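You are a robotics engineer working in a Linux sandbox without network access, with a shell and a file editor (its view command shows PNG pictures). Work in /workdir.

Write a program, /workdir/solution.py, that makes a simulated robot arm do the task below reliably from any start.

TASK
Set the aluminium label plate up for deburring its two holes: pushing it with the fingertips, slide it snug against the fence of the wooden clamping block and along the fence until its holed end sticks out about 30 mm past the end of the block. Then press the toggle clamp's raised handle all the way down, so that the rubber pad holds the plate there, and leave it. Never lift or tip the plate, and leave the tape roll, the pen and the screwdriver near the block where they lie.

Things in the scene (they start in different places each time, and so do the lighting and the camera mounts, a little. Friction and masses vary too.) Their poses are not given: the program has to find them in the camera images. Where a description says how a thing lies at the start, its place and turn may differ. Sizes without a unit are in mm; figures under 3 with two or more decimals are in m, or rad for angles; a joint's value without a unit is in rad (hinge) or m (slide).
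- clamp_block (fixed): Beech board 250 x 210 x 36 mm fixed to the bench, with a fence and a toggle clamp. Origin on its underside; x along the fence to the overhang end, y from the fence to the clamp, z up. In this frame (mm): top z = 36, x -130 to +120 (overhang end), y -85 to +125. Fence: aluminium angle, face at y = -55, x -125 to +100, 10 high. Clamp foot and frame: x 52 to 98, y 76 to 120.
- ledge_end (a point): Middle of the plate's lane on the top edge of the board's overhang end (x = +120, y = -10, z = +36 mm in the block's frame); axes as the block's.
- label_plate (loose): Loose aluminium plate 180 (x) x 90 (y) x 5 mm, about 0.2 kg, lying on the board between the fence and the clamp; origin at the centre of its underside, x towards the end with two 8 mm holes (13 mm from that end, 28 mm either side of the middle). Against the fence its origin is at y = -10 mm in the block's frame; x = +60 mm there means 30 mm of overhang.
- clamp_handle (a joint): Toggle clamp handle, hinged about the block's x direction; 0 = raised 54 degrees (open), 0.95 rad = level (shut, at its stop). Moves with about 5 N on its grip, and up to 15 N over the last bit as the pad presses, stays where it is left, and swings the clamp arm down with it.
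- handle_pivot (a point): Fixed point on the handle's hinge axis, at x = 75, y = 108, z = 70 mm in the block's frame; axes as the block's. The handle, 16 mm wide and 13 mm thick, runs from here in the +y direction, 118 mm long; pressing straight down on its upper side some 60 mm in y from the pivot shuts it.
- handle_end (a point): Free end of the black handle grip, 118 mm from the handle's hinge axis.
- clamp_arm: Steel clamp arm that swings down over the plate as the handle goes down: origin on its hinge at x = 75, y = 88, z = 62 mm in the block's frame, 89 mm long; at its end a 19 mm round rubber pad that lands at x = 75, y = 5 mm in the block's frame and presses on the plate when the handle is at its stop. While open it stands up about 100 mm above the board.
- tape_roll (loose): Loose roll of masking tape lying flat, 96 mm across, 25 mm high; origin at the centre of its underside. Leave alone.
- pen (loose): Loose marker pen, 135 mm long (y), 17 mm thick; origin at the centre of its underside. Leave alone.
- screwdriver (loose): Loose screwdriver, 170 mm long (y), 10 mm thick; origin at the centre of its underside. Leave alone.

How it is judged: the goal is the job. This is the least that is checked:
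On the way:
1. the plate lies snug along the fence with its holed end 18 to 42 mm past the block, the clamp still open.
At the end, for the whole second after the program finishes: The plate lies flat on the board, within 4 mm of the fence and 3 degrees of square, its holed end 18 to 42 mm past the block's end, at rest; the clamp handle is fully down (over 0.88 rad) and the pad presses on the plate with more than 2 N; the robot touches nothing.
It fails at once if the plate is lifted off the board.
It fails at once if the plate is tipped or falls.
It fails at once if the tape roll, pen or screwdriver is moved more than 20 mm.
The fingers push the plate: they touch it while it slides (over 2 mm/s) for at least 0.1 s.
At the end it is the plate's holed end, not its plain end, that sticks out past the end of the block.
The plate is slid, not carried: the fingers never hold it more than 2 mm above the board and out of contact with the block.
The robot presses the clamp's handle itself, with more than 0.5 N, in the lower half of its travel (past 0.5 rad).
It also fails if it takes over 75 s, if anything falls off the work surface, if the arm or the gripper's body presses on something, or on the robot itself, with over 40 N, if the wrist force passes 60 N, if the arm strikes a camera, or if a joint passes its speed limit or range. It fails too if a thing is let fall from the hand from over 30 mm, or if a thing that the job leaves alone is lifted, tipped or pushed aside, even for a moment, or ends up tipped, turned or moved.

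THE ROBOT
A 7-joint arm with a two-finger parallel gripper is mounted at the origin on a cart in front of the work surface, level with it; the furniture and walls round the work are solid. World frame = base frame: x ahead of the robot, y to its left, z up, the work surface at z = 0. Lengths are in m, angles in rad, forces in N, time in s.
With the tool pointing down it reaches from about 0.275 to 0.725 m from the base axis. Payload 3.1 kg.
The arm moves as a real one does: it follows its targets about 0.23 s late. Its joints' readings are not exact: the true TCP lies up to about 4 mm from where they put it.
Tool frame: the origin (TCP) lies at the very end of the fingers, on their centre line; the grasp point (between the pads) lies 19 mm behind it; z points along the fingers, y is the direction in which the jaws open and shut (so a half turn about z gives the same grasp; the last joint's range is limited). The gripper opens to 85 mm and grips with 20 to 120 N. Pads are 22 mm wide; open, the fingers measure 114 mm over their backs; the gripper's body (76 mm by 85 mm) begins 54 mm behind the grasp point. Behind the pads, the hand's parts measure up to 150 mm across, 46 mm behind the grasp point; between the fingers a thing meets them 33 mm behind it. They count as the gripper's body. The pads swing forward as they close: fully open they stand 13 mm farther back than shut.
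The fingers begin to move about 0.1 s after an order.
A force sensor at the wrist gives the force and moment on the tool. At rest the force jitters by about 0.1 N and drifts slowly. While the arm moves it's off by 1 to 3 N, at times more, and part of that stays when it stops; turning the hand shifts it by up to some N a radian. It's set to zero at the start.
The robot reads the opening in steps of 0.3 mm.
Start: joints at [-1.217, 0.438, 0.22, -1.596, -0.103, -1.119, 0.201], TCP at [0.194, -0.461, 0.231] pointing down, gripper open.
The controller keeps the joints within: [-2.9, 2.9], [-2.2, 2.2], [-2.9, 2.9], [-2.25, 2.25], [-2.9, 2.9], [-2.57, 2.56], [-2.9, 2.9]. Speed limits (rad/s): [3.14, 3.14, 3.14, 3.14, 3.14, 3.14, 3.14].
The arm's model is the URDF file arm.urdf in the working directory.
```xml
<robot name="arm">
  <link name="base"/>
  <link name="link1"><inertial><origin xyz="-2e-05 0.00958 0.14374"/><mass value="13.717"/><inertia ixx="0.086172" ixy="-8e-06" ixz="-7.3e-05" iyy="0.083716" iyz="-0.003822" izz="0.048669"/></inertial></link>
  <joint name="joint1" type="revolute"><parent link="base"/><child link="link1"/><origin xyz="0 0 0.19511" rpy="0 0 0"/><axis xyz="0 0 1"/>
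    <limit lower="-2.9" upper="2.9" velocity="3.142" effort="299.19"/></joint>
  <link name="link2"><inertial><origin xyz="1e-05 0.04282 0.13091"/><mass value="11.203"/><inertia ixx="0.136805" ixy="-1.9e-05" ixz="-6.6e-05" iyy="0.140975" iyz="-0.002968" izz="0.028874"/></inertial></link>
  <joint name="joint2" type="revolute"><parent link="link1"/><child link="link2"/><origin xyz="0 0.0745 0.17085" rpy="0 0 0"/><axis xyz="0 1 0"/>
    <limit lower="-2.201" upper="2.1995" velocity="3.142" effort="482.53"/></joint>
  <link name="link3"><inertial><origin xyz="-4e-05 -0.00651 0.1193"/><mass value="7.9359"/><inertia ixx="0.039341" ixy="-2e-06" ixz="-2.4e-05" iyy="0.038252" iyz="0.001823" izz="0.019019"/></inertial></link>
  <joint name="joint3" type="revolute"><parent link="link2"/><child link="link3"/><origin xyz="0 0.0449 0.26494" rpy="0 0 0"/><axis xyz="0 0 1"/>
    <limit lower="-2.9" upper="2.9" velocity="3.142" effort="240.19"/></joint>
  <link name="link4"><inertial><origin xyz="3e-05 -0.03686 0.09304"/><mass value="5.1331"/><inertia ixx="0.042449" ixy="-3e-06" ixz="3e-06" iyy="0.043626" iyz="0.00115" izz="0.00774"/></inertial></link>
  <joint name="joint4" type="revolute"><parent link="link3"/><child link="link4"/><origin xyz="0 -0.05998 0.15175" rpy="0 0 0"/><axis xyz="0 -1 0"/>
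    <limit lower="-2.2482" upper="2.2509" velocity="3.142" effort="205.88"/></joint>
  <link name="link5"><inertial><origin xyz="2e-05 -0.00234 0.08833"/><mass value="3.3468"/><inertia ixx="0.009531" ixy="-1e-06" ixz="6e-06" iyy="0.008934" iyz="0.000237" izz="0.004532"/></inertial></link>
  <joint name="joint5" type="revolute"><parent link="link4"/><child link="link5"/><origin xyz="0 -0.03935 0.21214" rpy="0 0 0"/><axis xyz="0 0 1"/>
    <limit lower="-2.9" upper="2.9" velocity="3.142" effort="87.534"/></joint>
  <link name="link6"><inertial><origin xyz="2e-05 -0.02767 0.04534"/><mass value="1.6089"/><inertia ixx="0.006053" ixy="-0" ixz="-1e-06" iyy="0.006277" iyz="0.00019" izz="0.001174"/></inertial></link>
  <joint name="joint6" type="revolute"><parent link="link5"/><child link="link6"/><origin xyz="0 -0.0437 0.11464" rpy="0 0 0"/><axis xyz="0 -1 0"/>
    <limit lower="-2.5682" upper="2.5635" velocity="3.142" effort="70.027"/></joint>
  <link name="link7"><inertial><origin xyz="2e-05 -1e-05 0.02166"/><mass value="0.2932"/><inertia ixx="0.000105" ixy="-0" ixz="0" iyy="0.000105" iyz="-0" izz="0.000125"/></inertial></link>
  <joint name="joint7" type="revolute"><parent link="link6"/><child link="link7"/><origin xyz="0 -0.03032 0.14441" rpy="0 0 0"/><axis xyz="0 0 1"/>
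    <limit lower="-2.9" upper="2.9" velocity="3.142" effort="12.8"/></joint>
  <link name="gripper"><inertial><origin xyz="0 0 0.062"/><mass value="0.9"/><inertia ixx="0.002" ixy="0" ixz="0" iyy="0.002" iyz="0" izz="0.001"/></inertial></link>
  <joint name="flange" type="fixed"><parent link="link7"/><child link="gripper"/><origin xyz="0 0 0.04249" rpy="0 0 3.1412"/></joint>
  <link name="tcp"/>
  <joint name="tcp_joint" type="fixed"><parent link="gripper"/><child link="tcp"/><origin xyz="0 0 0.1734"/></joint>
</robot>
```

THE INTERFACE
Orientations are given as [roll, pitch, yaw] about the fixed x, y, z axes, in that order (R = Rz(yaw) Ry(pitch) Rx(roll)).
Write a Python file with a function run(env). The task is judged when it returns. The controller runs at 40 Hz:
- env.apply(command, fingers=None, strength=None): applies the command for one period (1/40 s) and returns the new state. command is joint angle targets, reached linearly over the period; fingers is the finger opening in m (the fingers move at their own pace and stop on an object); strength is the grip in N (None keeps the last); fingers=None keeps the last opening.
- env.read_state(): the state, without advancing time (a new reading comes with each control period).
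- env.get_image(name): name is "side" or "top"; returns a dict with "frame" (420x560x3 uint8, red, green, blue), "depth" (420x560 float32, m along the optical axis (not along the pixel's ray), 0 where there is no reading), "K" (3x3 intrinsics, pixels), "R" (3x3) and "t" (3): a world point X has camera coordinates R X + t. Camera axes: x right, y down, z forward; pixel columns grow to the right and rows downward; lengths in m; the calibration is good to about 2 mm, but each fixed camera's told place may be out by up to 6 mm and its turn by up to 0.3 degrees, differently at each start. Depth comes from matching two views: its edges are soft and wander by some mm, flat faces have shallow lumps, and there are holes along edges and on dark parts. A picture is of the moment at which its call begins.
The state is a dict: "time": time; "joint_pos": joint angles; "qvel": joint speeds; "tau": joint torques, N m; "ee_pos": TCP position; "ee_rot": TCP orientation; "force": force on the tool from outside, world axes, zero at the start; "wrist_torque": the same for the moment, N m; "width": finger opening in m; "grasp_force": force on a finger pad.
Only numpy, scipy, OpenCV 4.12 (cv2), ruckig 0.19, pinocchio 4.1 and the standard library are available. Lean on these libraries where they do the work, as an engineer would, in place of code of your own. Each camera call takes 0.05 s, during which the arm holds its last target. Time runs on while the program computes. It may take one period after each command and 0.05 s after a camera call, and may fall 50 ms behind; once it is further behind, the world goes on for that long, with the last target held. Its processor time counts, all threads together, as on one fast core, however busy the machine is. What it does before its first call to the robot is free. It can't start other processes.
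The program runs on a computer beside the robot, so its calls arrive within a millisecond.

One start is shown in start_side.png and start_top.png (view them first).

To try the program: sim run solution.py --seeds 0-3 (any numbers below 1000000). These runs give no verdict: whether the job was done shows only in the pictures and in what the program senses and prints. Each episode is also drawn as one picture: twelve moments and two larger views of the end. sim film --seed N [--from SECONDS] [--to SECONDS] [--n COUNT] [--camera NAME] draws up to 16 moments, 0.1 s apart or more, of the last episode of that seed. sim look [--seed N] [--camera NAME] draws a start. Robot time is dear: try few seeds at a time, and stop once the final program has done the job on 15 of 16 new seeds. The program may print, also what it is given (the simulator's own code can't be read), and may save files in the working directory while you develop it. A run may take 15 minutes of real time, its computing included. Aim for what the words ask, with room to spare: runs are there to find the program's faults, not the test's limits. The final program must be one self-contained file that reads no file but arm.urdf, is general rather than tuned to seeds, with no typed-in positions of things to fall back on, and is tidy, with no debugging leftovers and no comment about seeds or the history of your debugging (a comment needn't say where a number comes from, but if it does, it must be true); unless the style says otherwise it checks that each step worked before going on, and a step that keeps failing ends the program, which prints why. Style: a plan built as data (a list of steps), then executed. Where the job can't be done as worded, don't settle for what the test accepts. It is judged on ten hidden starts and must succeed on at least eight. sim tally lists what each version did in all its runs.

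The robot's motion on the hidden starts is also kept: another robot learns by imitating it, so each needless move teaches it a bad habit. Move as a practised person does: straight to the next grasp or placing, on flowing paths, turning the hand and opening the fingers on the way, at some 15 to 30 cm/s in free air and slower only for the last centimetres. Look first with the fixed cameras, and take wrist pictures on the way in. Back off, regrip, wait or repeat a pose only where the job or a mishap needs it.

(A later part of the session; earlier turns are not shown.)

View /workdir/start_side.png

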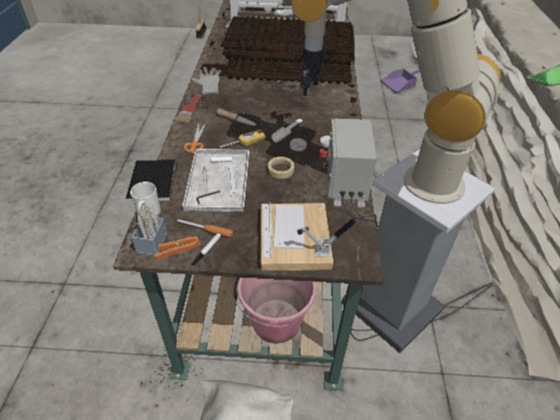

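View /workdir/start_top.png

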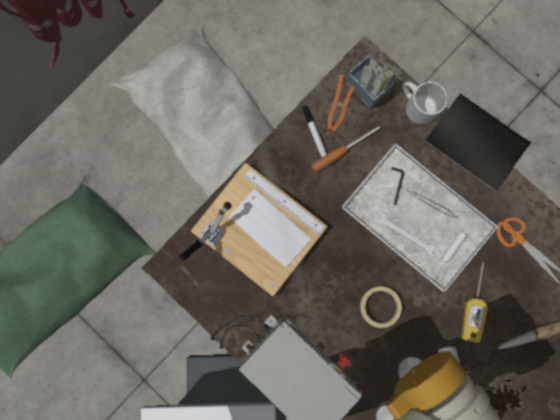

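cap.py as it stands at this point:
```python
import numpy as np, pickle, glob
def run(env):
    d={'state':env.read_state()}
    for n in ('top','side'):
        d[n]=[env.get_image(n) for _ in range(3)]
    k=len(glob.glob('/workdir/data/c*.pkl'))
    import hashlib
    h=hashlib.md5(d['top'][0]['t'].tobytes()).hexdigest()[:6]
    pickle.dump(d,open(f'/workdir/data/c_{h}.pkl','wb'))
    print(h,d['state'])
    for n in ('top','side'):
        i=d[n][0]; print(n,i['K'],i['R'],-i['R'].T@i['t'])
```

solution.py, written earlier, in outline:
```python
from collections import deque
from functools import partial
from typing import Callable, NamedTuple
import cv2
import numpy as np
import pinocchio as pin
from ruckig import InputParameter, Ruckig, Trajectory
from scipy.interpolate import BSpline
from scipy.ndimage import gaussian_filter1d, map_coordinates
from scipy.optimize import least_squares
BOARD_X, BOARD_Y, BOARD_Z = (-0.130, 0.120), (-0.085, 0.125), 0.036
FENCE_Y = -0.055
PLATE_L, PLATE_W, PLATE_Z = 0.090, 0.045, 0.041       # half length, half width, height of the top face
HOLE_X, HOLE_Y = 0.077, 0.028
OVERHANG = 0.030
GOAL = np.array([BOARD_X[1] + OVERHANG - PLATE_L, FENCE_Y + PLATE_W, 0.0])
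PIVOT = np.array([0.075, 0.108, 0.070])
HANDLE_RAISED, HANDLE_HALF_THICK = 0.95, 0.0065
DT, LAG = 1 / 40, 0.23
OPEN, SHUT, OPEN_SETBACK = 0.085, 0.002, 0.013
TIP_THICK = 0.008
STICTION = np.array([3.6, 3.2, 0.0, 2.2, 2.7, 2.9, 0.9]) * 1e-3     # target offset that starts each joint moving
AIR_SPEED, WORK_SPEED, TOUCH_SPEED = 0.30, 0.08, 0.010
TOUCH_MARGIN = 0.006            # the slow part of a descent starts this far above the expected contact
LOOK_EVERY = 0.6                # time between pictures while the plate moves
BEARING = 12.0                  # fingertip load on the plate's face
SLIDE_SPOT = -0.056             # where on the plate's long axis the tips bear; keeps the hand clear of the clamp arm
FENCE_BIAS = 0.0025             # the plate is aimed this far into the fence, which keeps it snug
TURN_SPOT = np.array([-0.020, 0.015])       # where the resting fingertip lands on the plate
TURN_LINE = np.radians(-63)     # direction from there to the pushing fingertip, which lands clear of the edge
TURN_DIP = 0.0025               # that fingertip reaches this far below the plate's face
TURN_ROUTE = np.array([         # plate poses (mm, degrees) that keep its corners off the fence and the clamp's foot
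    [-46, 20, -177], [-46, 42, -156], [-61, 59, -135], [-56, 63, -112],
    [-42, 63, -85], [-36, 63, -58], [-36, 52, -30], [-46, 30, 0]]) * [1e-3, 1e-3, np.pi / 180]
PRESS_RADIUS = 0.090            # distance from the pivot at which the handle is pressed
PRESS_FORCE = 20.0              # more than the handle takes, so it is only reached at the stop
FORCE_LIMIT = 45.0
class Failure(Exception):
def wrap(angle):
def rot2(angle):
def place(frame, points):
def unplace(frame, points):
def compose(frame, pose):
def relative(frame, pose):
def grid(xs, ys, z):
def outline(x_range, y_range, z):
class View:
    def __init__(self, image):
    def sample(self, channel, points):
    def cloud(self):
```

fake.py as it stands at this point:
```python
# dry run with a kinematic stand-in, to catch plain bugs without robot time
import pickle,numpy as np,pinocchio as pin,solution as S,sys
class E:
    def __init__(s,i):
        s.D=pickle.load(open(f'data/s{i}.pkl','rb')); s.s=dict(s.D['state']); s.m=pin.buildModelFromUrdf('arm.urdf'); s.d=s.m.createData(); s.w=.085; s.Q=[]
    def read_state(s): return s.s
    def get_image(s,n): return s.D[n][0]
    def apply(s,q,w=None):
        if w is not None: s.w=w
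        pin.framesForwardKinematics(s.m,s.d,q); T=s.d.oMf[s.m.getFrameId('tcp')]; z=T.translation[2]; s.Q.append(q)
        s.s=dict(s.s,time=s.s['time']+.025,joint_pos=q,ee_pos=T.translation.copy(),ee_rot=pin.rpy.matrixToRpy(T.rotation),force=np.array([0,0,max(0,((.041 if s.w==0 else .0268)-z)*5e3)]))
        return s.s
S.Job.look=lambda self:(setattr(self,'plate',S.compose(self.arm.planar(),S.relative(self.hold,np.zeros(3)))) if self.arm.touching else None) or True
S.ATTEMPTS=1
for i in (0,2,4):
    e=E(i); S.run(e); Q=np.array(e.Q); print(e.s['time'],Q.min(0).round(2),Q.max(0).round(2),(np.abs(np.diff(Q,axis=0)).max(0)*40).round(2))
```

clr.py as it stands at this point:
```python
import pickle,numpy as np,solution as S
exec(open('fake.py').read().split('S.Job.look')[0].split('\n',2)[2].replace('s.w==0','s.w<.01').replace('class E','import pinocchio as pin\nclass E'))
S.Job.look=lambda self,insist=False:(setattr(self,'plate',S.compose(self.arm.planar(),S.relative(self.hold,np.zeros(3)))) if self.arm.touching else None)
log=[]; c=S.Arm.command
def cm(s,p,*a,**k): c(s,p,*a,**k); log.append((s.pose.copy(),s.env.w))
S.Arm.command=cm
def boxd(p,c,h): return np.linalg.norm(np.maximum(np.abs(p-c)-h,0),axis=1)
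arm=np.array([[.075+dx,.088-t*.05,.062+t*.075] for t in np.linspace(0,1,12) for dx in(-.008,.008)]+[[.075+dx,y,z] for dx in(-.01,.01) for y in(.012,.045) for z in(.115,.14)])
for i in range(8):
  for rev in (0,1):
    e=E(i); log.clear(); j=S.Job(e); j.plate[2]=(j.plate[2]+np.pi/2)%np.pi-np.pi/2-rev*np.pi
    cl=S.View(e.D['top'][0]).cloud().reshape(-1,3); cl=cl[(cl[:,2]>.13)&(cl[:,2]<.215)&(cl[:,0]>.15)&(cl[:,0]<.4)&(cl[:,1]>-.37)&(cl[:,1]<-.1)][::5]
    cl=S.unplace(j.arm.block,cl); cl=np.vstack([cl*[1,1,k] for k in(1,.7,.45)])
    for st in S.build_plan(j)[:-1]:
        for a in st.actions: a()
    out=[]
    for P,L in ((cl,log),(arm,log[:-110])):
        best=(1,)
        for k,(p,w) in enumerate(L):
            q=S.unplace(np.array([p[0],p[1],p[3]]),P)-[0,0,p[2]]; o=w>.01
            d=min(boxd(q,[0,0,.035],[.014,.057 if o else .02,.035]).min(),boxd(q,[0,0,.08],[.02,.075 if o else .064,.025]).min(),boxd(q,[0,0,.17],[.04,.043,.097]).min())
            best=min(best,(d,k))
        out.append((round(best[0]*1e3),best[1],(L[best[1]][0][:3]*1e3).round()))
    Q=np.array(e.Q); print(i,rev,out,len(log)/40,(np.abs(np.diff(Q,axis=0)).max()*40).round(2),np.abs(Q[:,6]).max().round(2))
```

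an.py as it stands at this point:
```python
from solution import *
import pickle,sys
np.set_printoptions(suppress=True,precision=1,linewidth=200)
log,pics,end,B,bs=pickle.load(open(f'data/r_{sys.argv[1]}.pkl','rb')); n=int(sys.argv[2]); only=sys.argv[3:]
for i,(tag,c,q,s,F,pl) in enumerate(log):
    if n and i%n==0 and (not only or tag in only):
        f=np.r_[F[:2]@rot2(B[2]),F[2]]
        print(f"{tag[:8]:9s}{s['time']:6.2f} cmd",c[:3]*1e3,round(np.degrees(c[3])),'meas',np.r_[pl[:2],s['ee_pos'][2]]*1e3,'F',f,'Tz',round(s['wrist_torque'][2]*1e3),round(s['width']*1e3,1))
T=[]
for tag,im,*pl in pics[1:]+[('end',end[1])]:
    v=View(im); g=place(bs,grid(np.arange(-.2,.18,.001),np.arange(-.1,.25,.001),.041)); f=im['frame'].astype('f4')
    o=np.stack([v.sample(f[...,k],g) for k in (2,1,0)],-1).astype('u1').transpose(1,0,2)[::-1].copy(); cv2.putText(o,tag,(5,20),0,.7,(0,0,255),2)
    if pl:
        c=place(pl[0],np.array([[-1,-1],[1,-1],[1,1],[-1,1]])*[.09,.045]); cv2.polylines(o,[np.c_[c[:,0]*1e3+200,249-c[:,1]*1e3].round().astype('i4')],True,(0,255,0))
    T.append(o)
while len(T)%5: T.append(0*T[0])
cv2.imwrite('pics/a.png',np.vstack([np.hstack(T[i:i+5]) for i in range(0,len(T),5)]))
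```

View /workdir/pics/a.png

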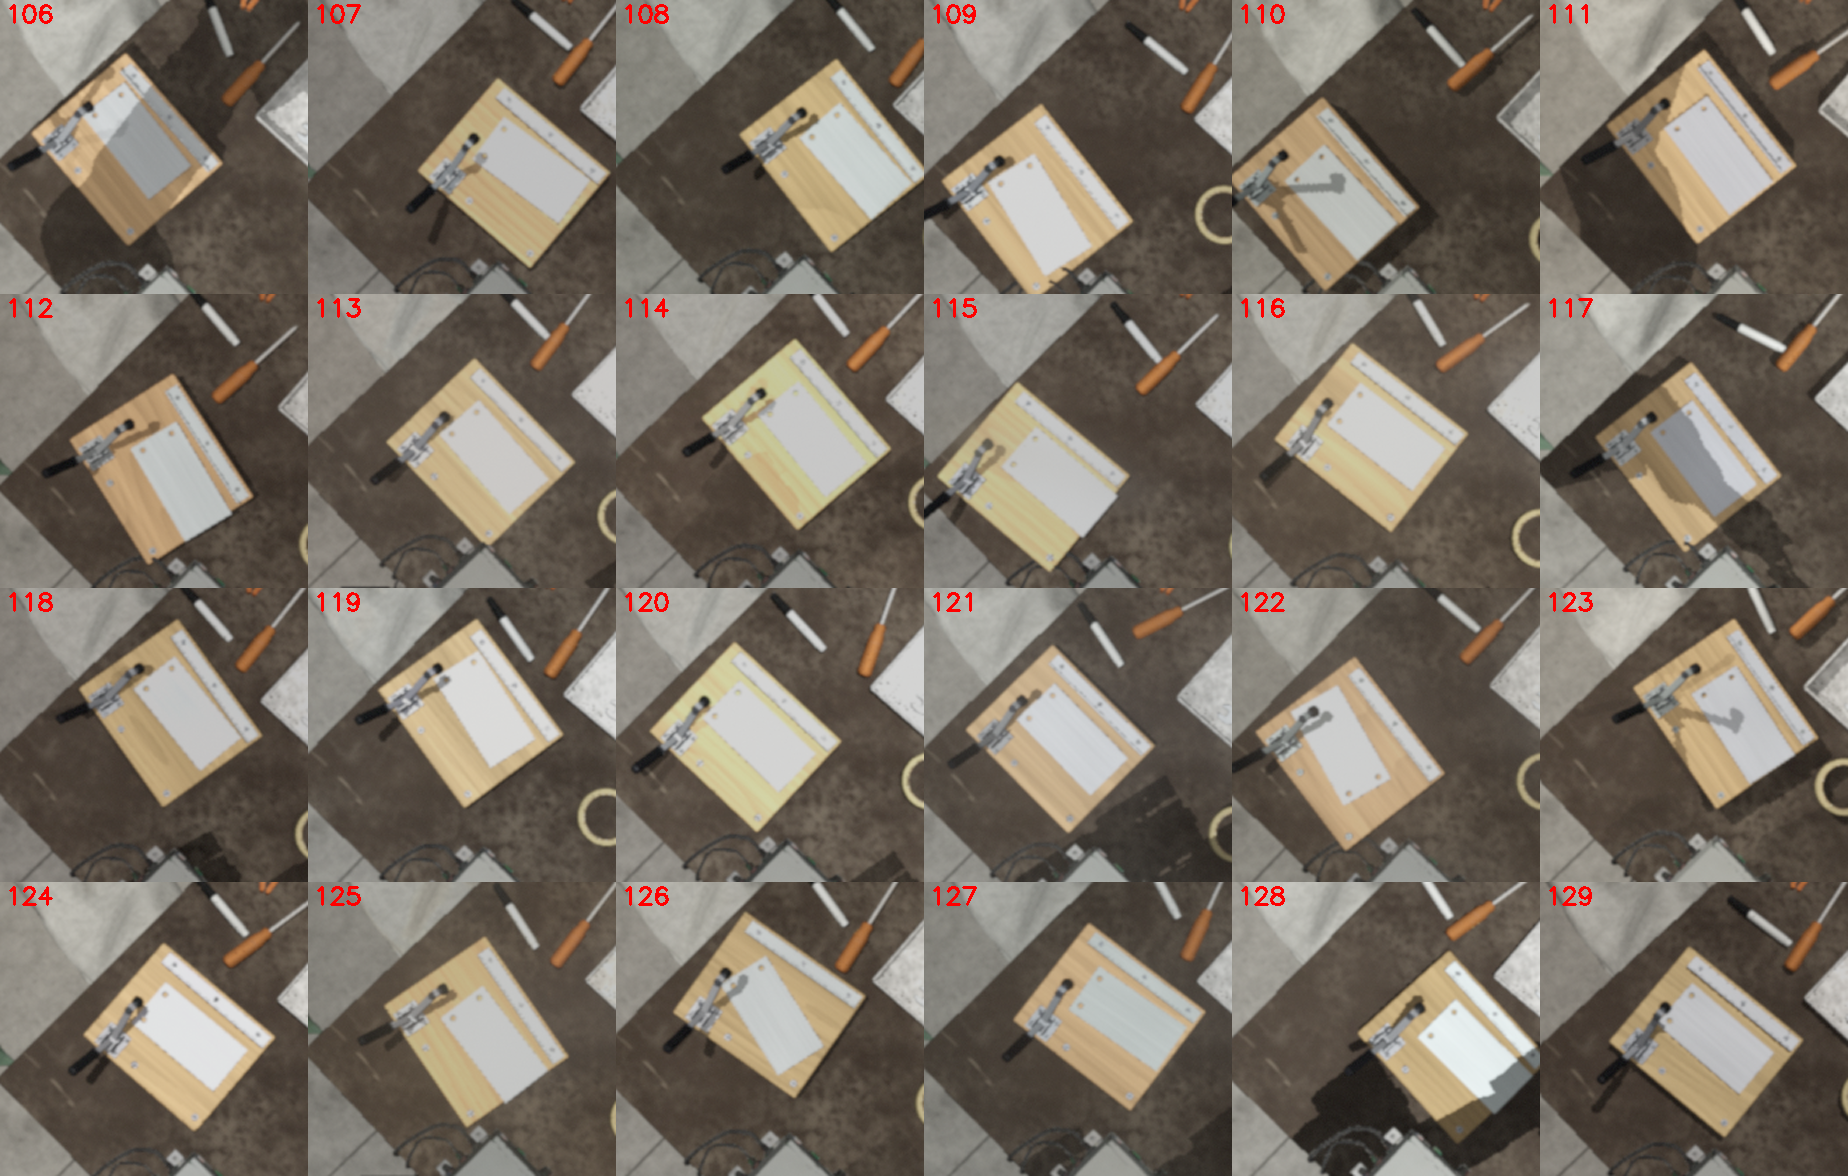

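```bash
cd /workdir; mkdir -p stills; for s in $(seq 130 225); do p=$(sim look --seed $s --camera top | sed 's/.*: //'); mv $p stills/$s.png; done; python - <<'E'
import cv2,numpy as np,glob
for n,a in (('a',130),('b',178)):
  T=[]
  for s in range(a,a+48):
    im=cv2.imread(f'/workdir/stills/{s}.png'); o=cv2.resize(im[130:340,150:370],None,fx=1.1,fy=1.1,interpolation=2); cv2.putText(o,str(s),(5,22),0,.8,(0,0,255),2); T.append(o)
  cv2.imwrite(f'/workdir/pics/{n}.png',np.vstack([np.hstack(T[i:i+8]) for i in range(0,48,8)]))
E
```

View /workdir/pics/a.png

View /workdir/pics/b.png

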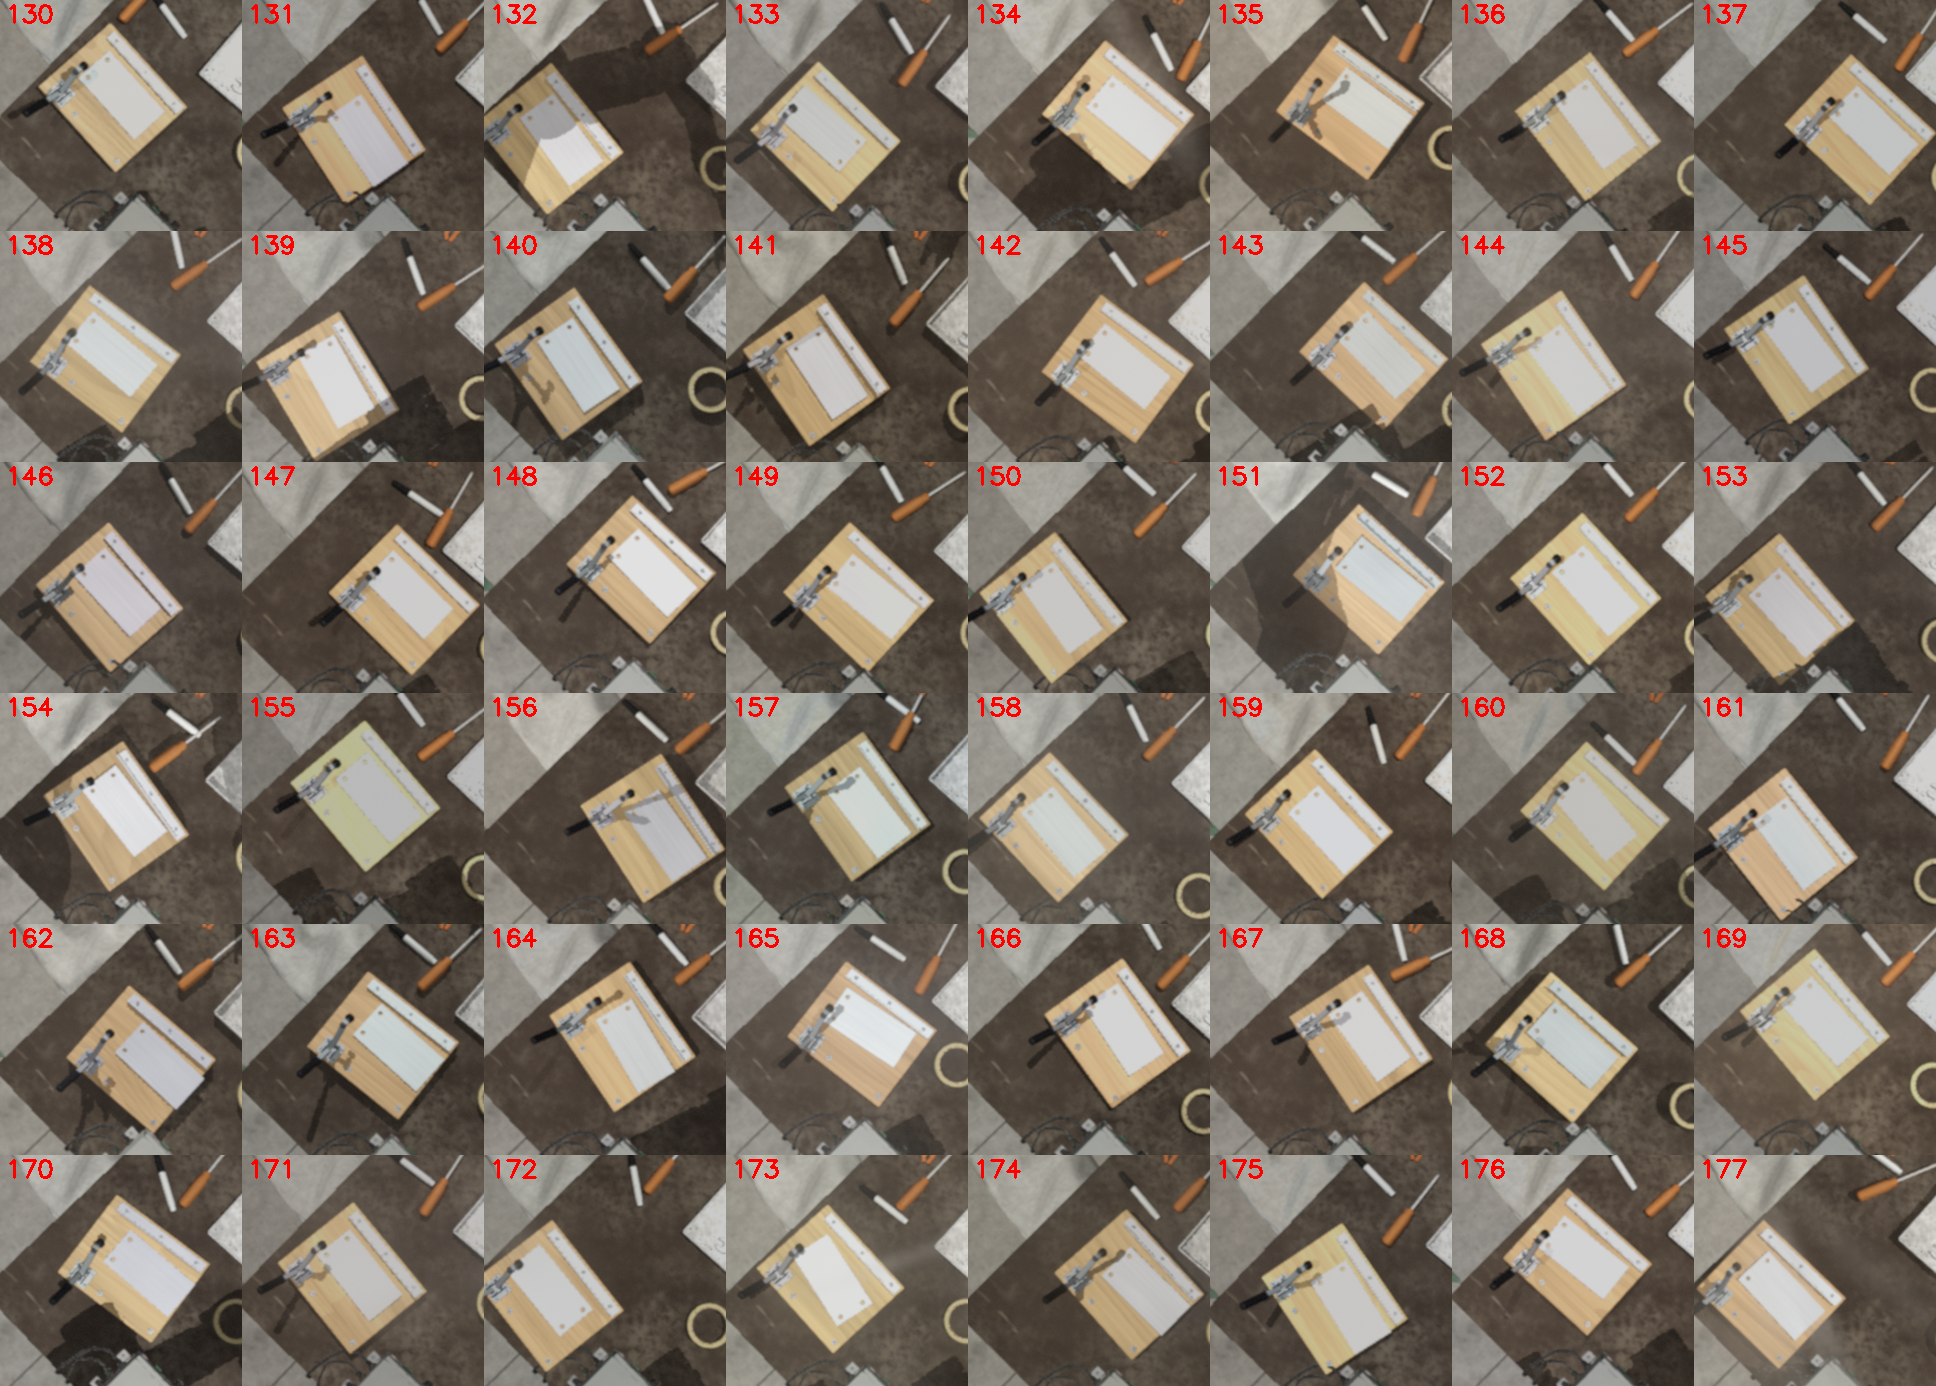

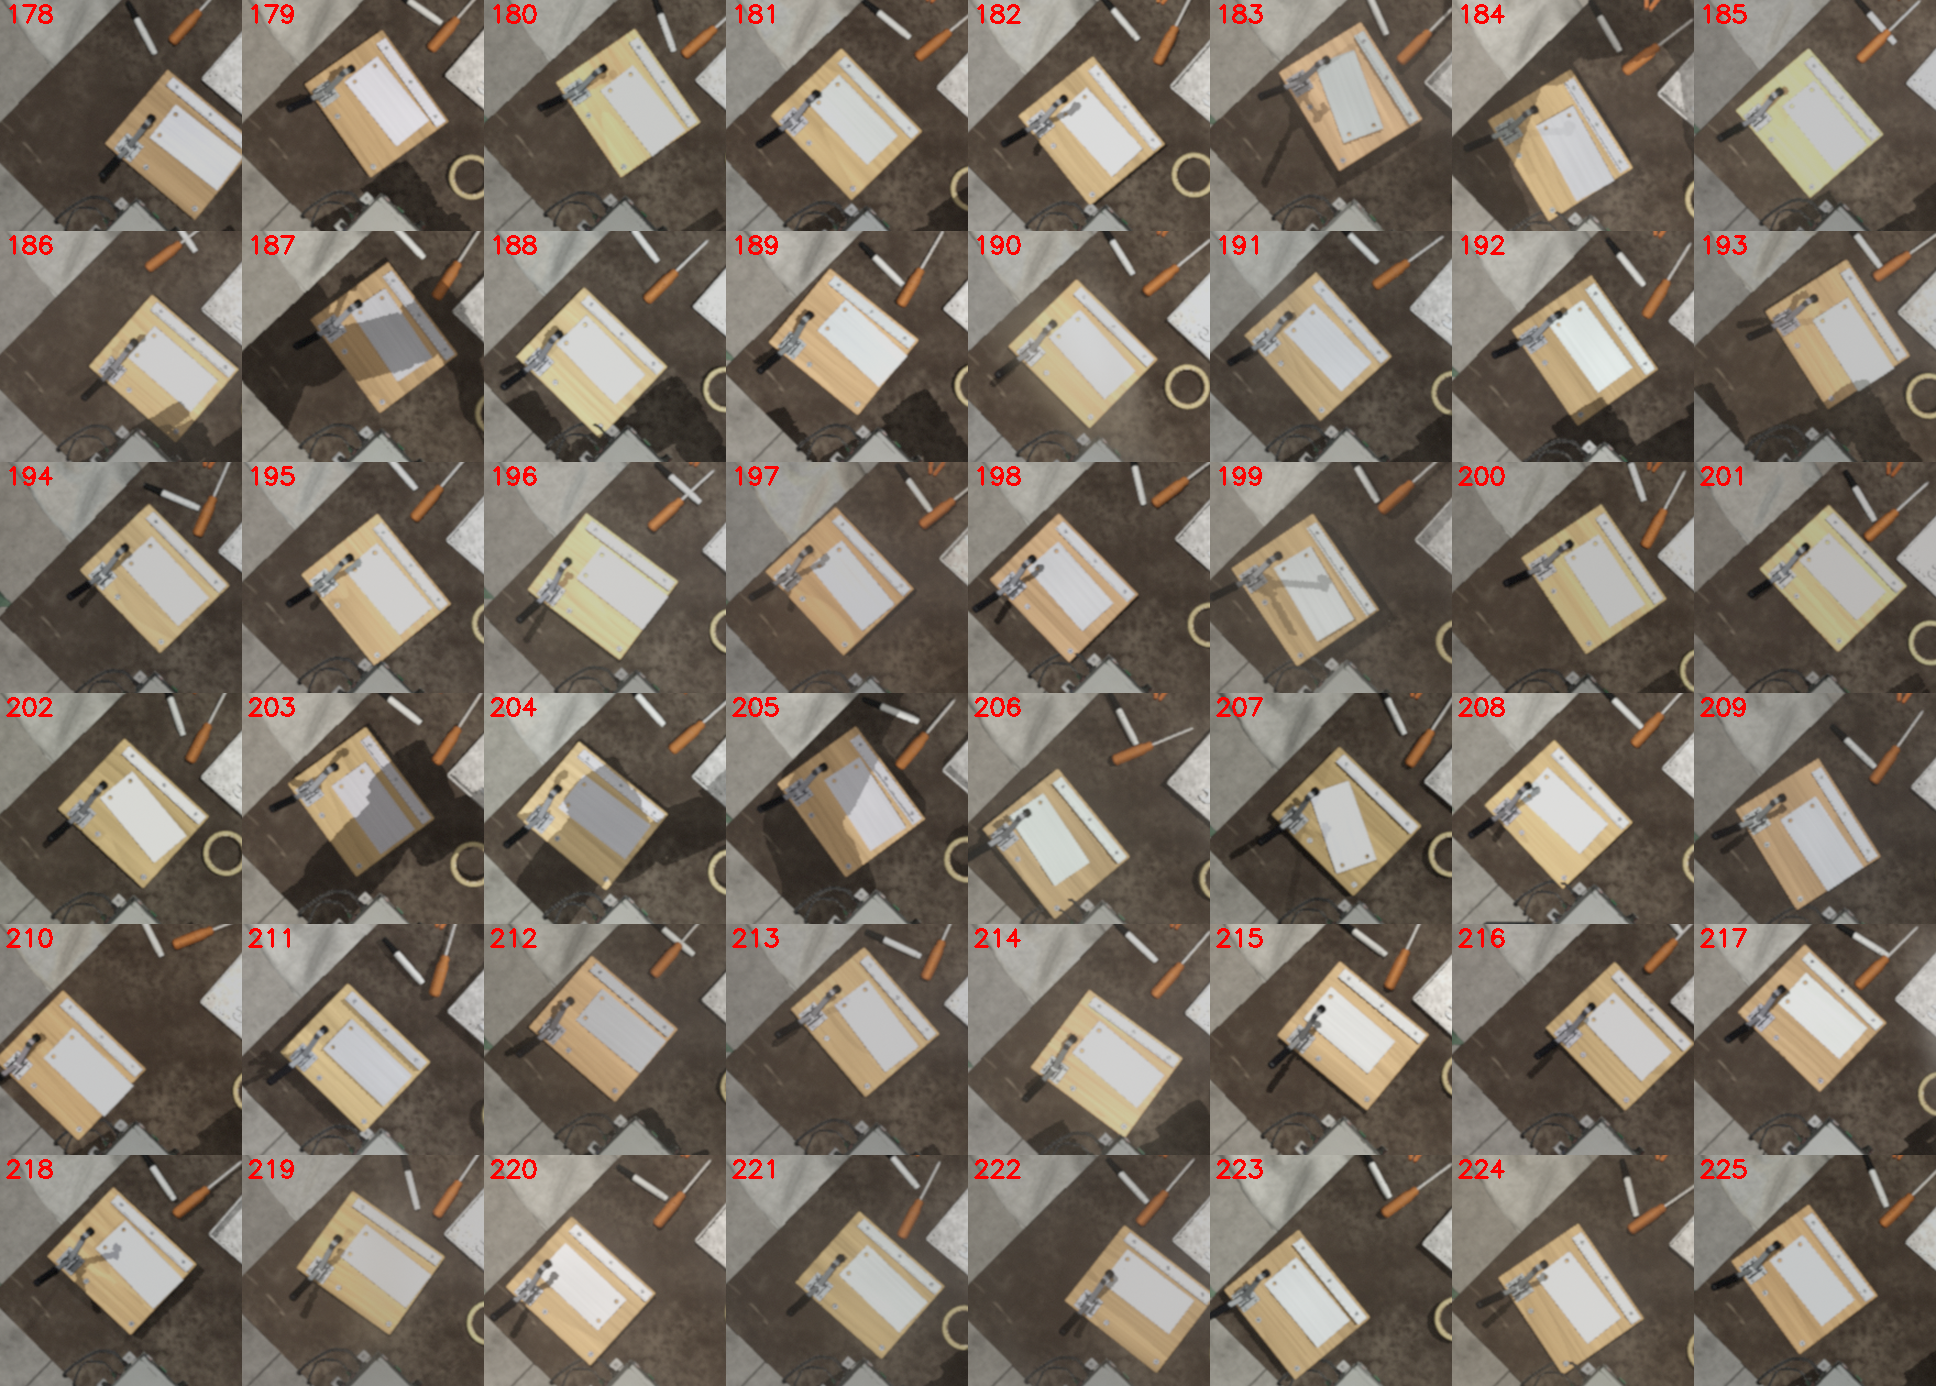

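```bash
cd /workdir; cat > cap.py <<'E'
import pickle
def run(env):
    d={'state':env.read_state()}
    for n in ('top','side'): d[n]=[env.get_image(n)]
    pickle.dump(d,open('/workdir/data/last.pkl','wb'))
E
for s in 126 173 183 207 220 172 128 187 203 204 205 206; do sim run cap.py --seeds $s >/dev/null; mv data/last.pkl data/s$s.pkl; done
cat > t5.py <<'E'
from solution import *
import pickle
np.set_printoptions(suppress=True,precision=1); U=np.array([1000,1000,57.3]); T=[]
for i in [126,173,183,207,220,172,128,187,203,204,205,206]:
    d=pickle.load(open(f'data/s{i}.pkl','rb')); top=View(d['top'][0]); side=View(d['side'][0])
    b=search_block(top,top.cloud()); ct=Camera(top,b); cs=Camera(side,ct.block)
    g=ct.search_plate(top); p=ct.fit_plate(top,g); ps=cs.fit_plate(side,p)
    print(i,ct.block*U,relative(ct.block,cs.block)*U,round(top.fit_board(b)[1],2),round(side.fit_board(b)[1],2),'plate',g*U,p*U,(ps-p)*U,round(ct.hole_evidence(top,p),2),round(cs.hole_evidence(side,p),2))
    G=place(ct.block,grid(np.arange(-.2,.15,.001),np.arange(-.1,.16,.001),.041)); f=d['top'][0]['frame'].astype('f4')
    o=np.stack([top.sample(f[...,k],G) for k in (2,1,0)],-1).astype('u1').transpose(1,0,2)[::-1].copy(); cv2.putText(o,str(i),(5,20),0,.7,(0,0,255),2)
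    c=place(p,np.array([[-1,-1],[1,-1],[1,1],[-1,1]])*[.09,.045]); cv2.polylines(o,[np.c_[c[:,0]*1e3+200,159-c[:,1]*1e3].round().astype('i4')],True,(0,255,0)); T.append(o)
cv2.imwrite('pics/a.png',np.vstack([np.hstack(T[i:i+4]) for i in range(0,12,4)]))
E
python t5.py; sed -e 's/for i in range(8):/for i in [126,173,183,207,220,172,206]:/; s/for rev in (0,1):/for rev in (0,):/; s/; j.plate\[2\]=.*$//' clr.py > clr2.py; python clr2.py
```

View /workdir/pics/a.png

```text
126 [ 592.2 -168.3   53.9] [ 0.9 -2.7  0.1] 0.98 0.97 plate [-19.  34. -20.] [-19.2  33.2 -22.4] [ 1.7 -0.4 -0.1] 0.66 0.35
173 [ 554.5 -119.    42.9] [ 1.3  7.  -0. ] 0.99 0.97 plate [-13.  19. -10.] [-12.   19.3  -9.3] [ 2.6 -0.8 -0.4] -0.54 -0.2
126 0 [(81, 32, array([-351.,  123.,  226.])), (21, 247, array([  4., -12.,  65.]))] 10.825 0.73 1.08
173 0 [(30, 57, array([-179.,   27.,  215.])), (21, 520, array([  4., -12.,  65.]))] 17.675 1.78 2.27
183 0 [(63, 42, array([-287.,   19.,  224.])), (17, 112, array([-1., 49., 33.]))] 17.9 1.89 2.34
207 0 [(14, 209, array([-78.,  75.,  23.])), (21, 513, array([  4., -12.,  65.]))] 17.5 1.37 2.45
220 0 [(28, 208, array([-79.,  75.,  23.])), (15, 110, array([-3., 40., 33.]))] 17.775 1.83 2.1
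Traceback (most recent call last):
  File "/workdir/t5.py", line 8, in <module>
    print(i,ct.block*U,relative(ct.block,cs.block)*U,round(top.fit_board(b)[1],2),round(side.fit_board(b)[1],2),'plate',g*U,p*U,(ps-p)*U,round(ct.hole_evidence(top,p),2),round(cs.hole_evidence(side,p),2))
                                                                                                                                 ~~^~
TypeError: unsupported operand type(s) for -: 'NoneType' and 'float'
Traceback (most recent call last):
  File "/workdir/clr2.py", line 15, in <module>
    for a in st.actions: a()
                         ~^^
  File "/workdir/solution.py", line 467, in turn
    self.guide(TURN_ROUTE[TURN_ROUTE[:, 2] > min(self.plate[2] - 0.1, -0.01)])
    ~~~~~~~~~~^^^^^^^^^^^^^^^^^^^^^^^^^^^^^^^^^^^^^^^^^^^^^^^^^^^^^^^^^^^^^^^^
  File "/workdir/solution.py", line 452, in guide
    self.arm.bear(compose(path.at(time), hold), BEARING)
    ~~~~~~~~~~~~~^^^^^^^^^^^^^^^^^^^^^^^^^^^^^^^^^^^^^^^
  File "/workdir/solution.py", line 381, in bear
    self.command([planar[0], planar[1], self.pose[2] + rise, planar[2], self.pose[4]])
    ~~~~~~~~~~~~^^^^^^^^^^^^^^^^^^^^^^^^^^^^^^^^^^^^^^^^^^^^^^^^^^^^^^^^^^^^^^^^^^^^^^
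  File "/workdir/clr2.py", line 5, in cm
    def cm(s,p,*a,**k): c(s,p,*a,**k); log.append((s.pose.copy(),s.env.w))
                        ~^^^^^^^^^^^^
  File "/workdir/solution.py", line 342, in command
    q = self.solve(pose)
  File "/workdir/solution.py", line 334, in solve
    raise Failure("the path leaves the arm's reach")
solution.Failure: the path leaves the arm's reach
```

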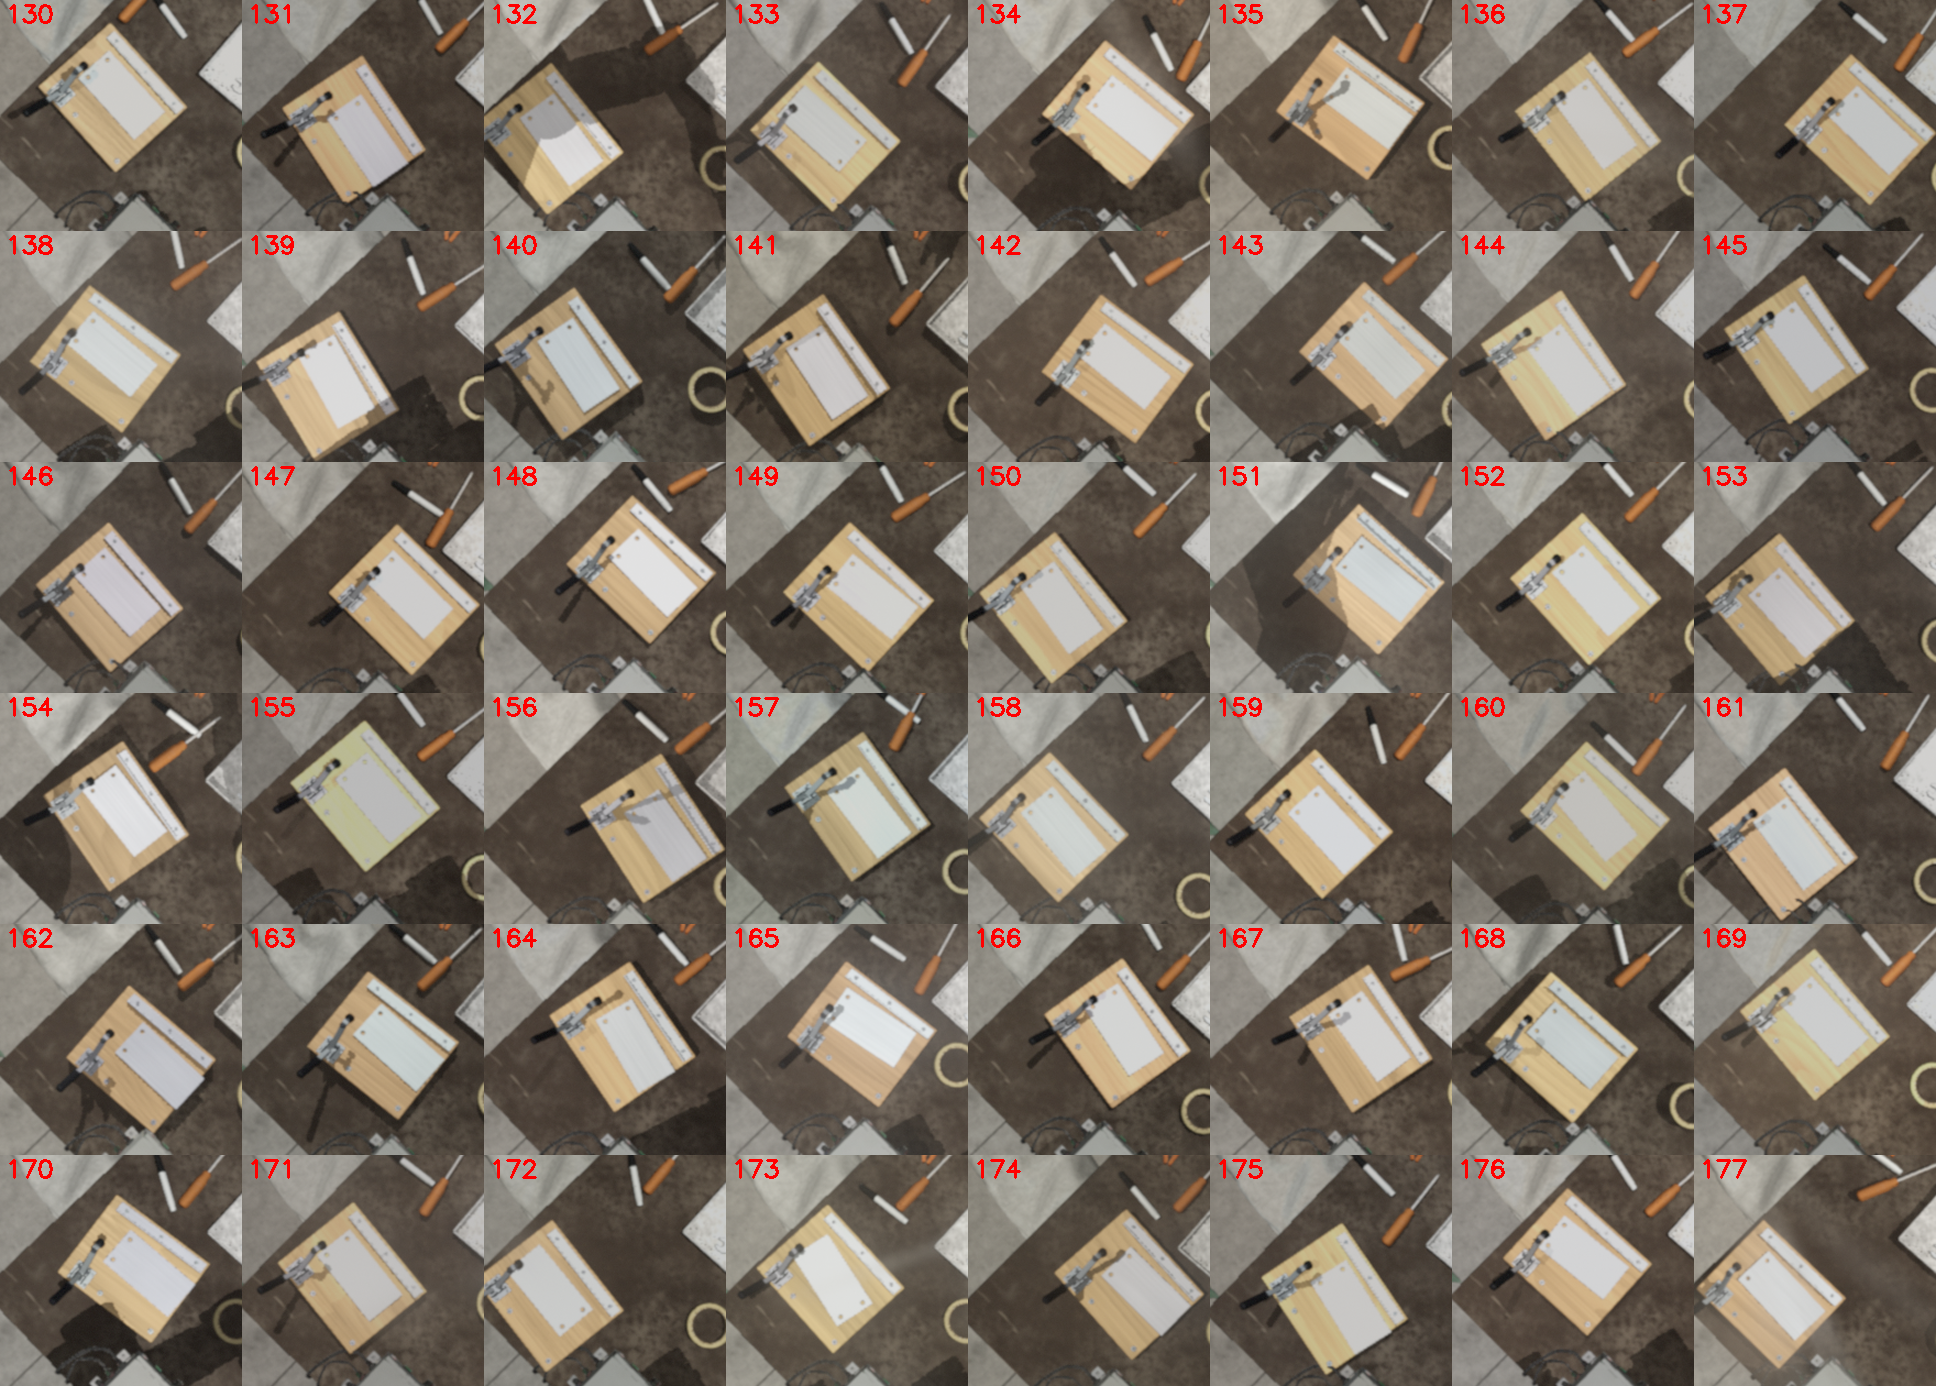

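```bash
cd /workdir; sed -i 's/(ps-p)\*U,/None if ps is None else (ps-p)*U,/' t5.py; python - <<'E'
s=open('t5.py').read()
s=s.replace("    G=place(ct.block","    for cam,v,nm in ((ct,top,'top'),(cs,side,'side')):\n      G=place(cam.block").replace("f=d['top'][0]","f=d[nm][0]").replace("    o=np.stack([top.","      o=np.stack([v.").replace("    c=place(p","      c=place(p").replace("i+4]) for i in range(0,12,4)","i+6]) for i in range(0,24,6)")
open('t5.py','w').write(s)
E
python t5.py; sed -i 's/\[126,173,183,207,220,172,206\]/[172]/; s/        for a in st.actions: a()/        try:\n            for a in st.actions: a()\n        except S.Failure: print(e.Q[-1].round(2),log[-1],e.s["ee_pos"]); raise SystemExit/' clr2.py; python clr2.py
```

View /workdir/pics/a.png

```text
126 [ 592.2 -168.3   53.9] [ 0.9 -2.7  0.1] 0.98 0.97 plate [-19.  34. -20.] [-19.2  33.2 -22.4] [ 1.7 -0.4 -0.1] 0.66 0.35
173 [ 554.5 -119.    42.9] [ 1.3  7.  -0. ] 0.99 0.97 plate [-13.  19. -10.] [-12.   19.3  -9.3] [ 2.6 -0.8 -0.4] -0.54 -0.2
183 [ 599.7 -189.5   33.4] [12.2 -1.3 -0.3] 0.99 0.69 plate [ -4.  22. -10.] [ -5.2  23.  -11.7] None -0.61 0.03
207 [ 540.9 -176.    44.8] [ 8.8 -3.6  0.2] 0.97 0.91 plate [-10.  37. -25.] [-10.8  35.3 -26.1] [-2.7 -0.1 -0.3] -0.58 -0.17
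220 [526.3 -92.   46.5] [-1.8 -5.5 -0.1] 0.89 0.96 plate [-4. 13.  0.] [-2.  13.1 -0.6] [2.  0.1 0. ] -0.54 -0.19
172 [489.  -53.2  38.7] [ 3.3  5.8 -0.2] 0.99 0.96 plate [ 2. 13.  0.] [ 2.  12.4  1.3] [ 1.4 -0.1 -0.2] -0.61 -0.19
128 [ 508.3 -272.    41.1] [ 8.4 -3.5 -0.3] 0.82 0.69 plate [-40.   4.   0.] [-40.6   5.2   3. ] [ 1.6 -1.1 -0.5] 0.55 0.23
187 [ 573.2 -197.1   38.7] [ 1.3  4.3 -0.5] 0.97 0.76 plate [-10.   4.   0.] [-10.8   4.6  -2.6] [ 1.7 -0.5 -0. ] 0.63 0.29
203 [ 567.  -151.1   37. ] [-2.3 -2.3 -0.6] 0.99 0.93 plate [-31.  10.   0.] [-32.2   8.2  -0.5] [ 1.4 -0.4 -0.1] 0.63 0.33
204 [ 550.6 -130.5   50.4] [-2.4 11.3  0.1] 0.98 0.9 plate [-28.   7.   0.] [-27.8   6.3   1.9] [ 1.7  0.4 -0.3] 0.62 0.29
205 [ 560.3 -149.2   35.8] [9.7 0.5 0.2] 0.99 0.72 plate [-28.  -2.   0.] [-27.8  -0.5  -3. ] [ 2.1 -0.8 -0. ] 0.67 0.32
206 [ 494.6 -105.3   39. ] [ 0.6  1.7 -0.2] 0.96 0.94 plate [11. 28. -5.] [10.4 27.  -5.4] [ 2.9 -0.9  0. ] 0.26 0.23
[-0.14  0.62  0.22 -2.22 -0.44 -0.31  2.07] (array([-0.05903439,  0.06282668,  0.02338908, -2.29455282,  0.02688172]), 0.085) [ 0.40528436 -0.03797314  0.02598438]
```

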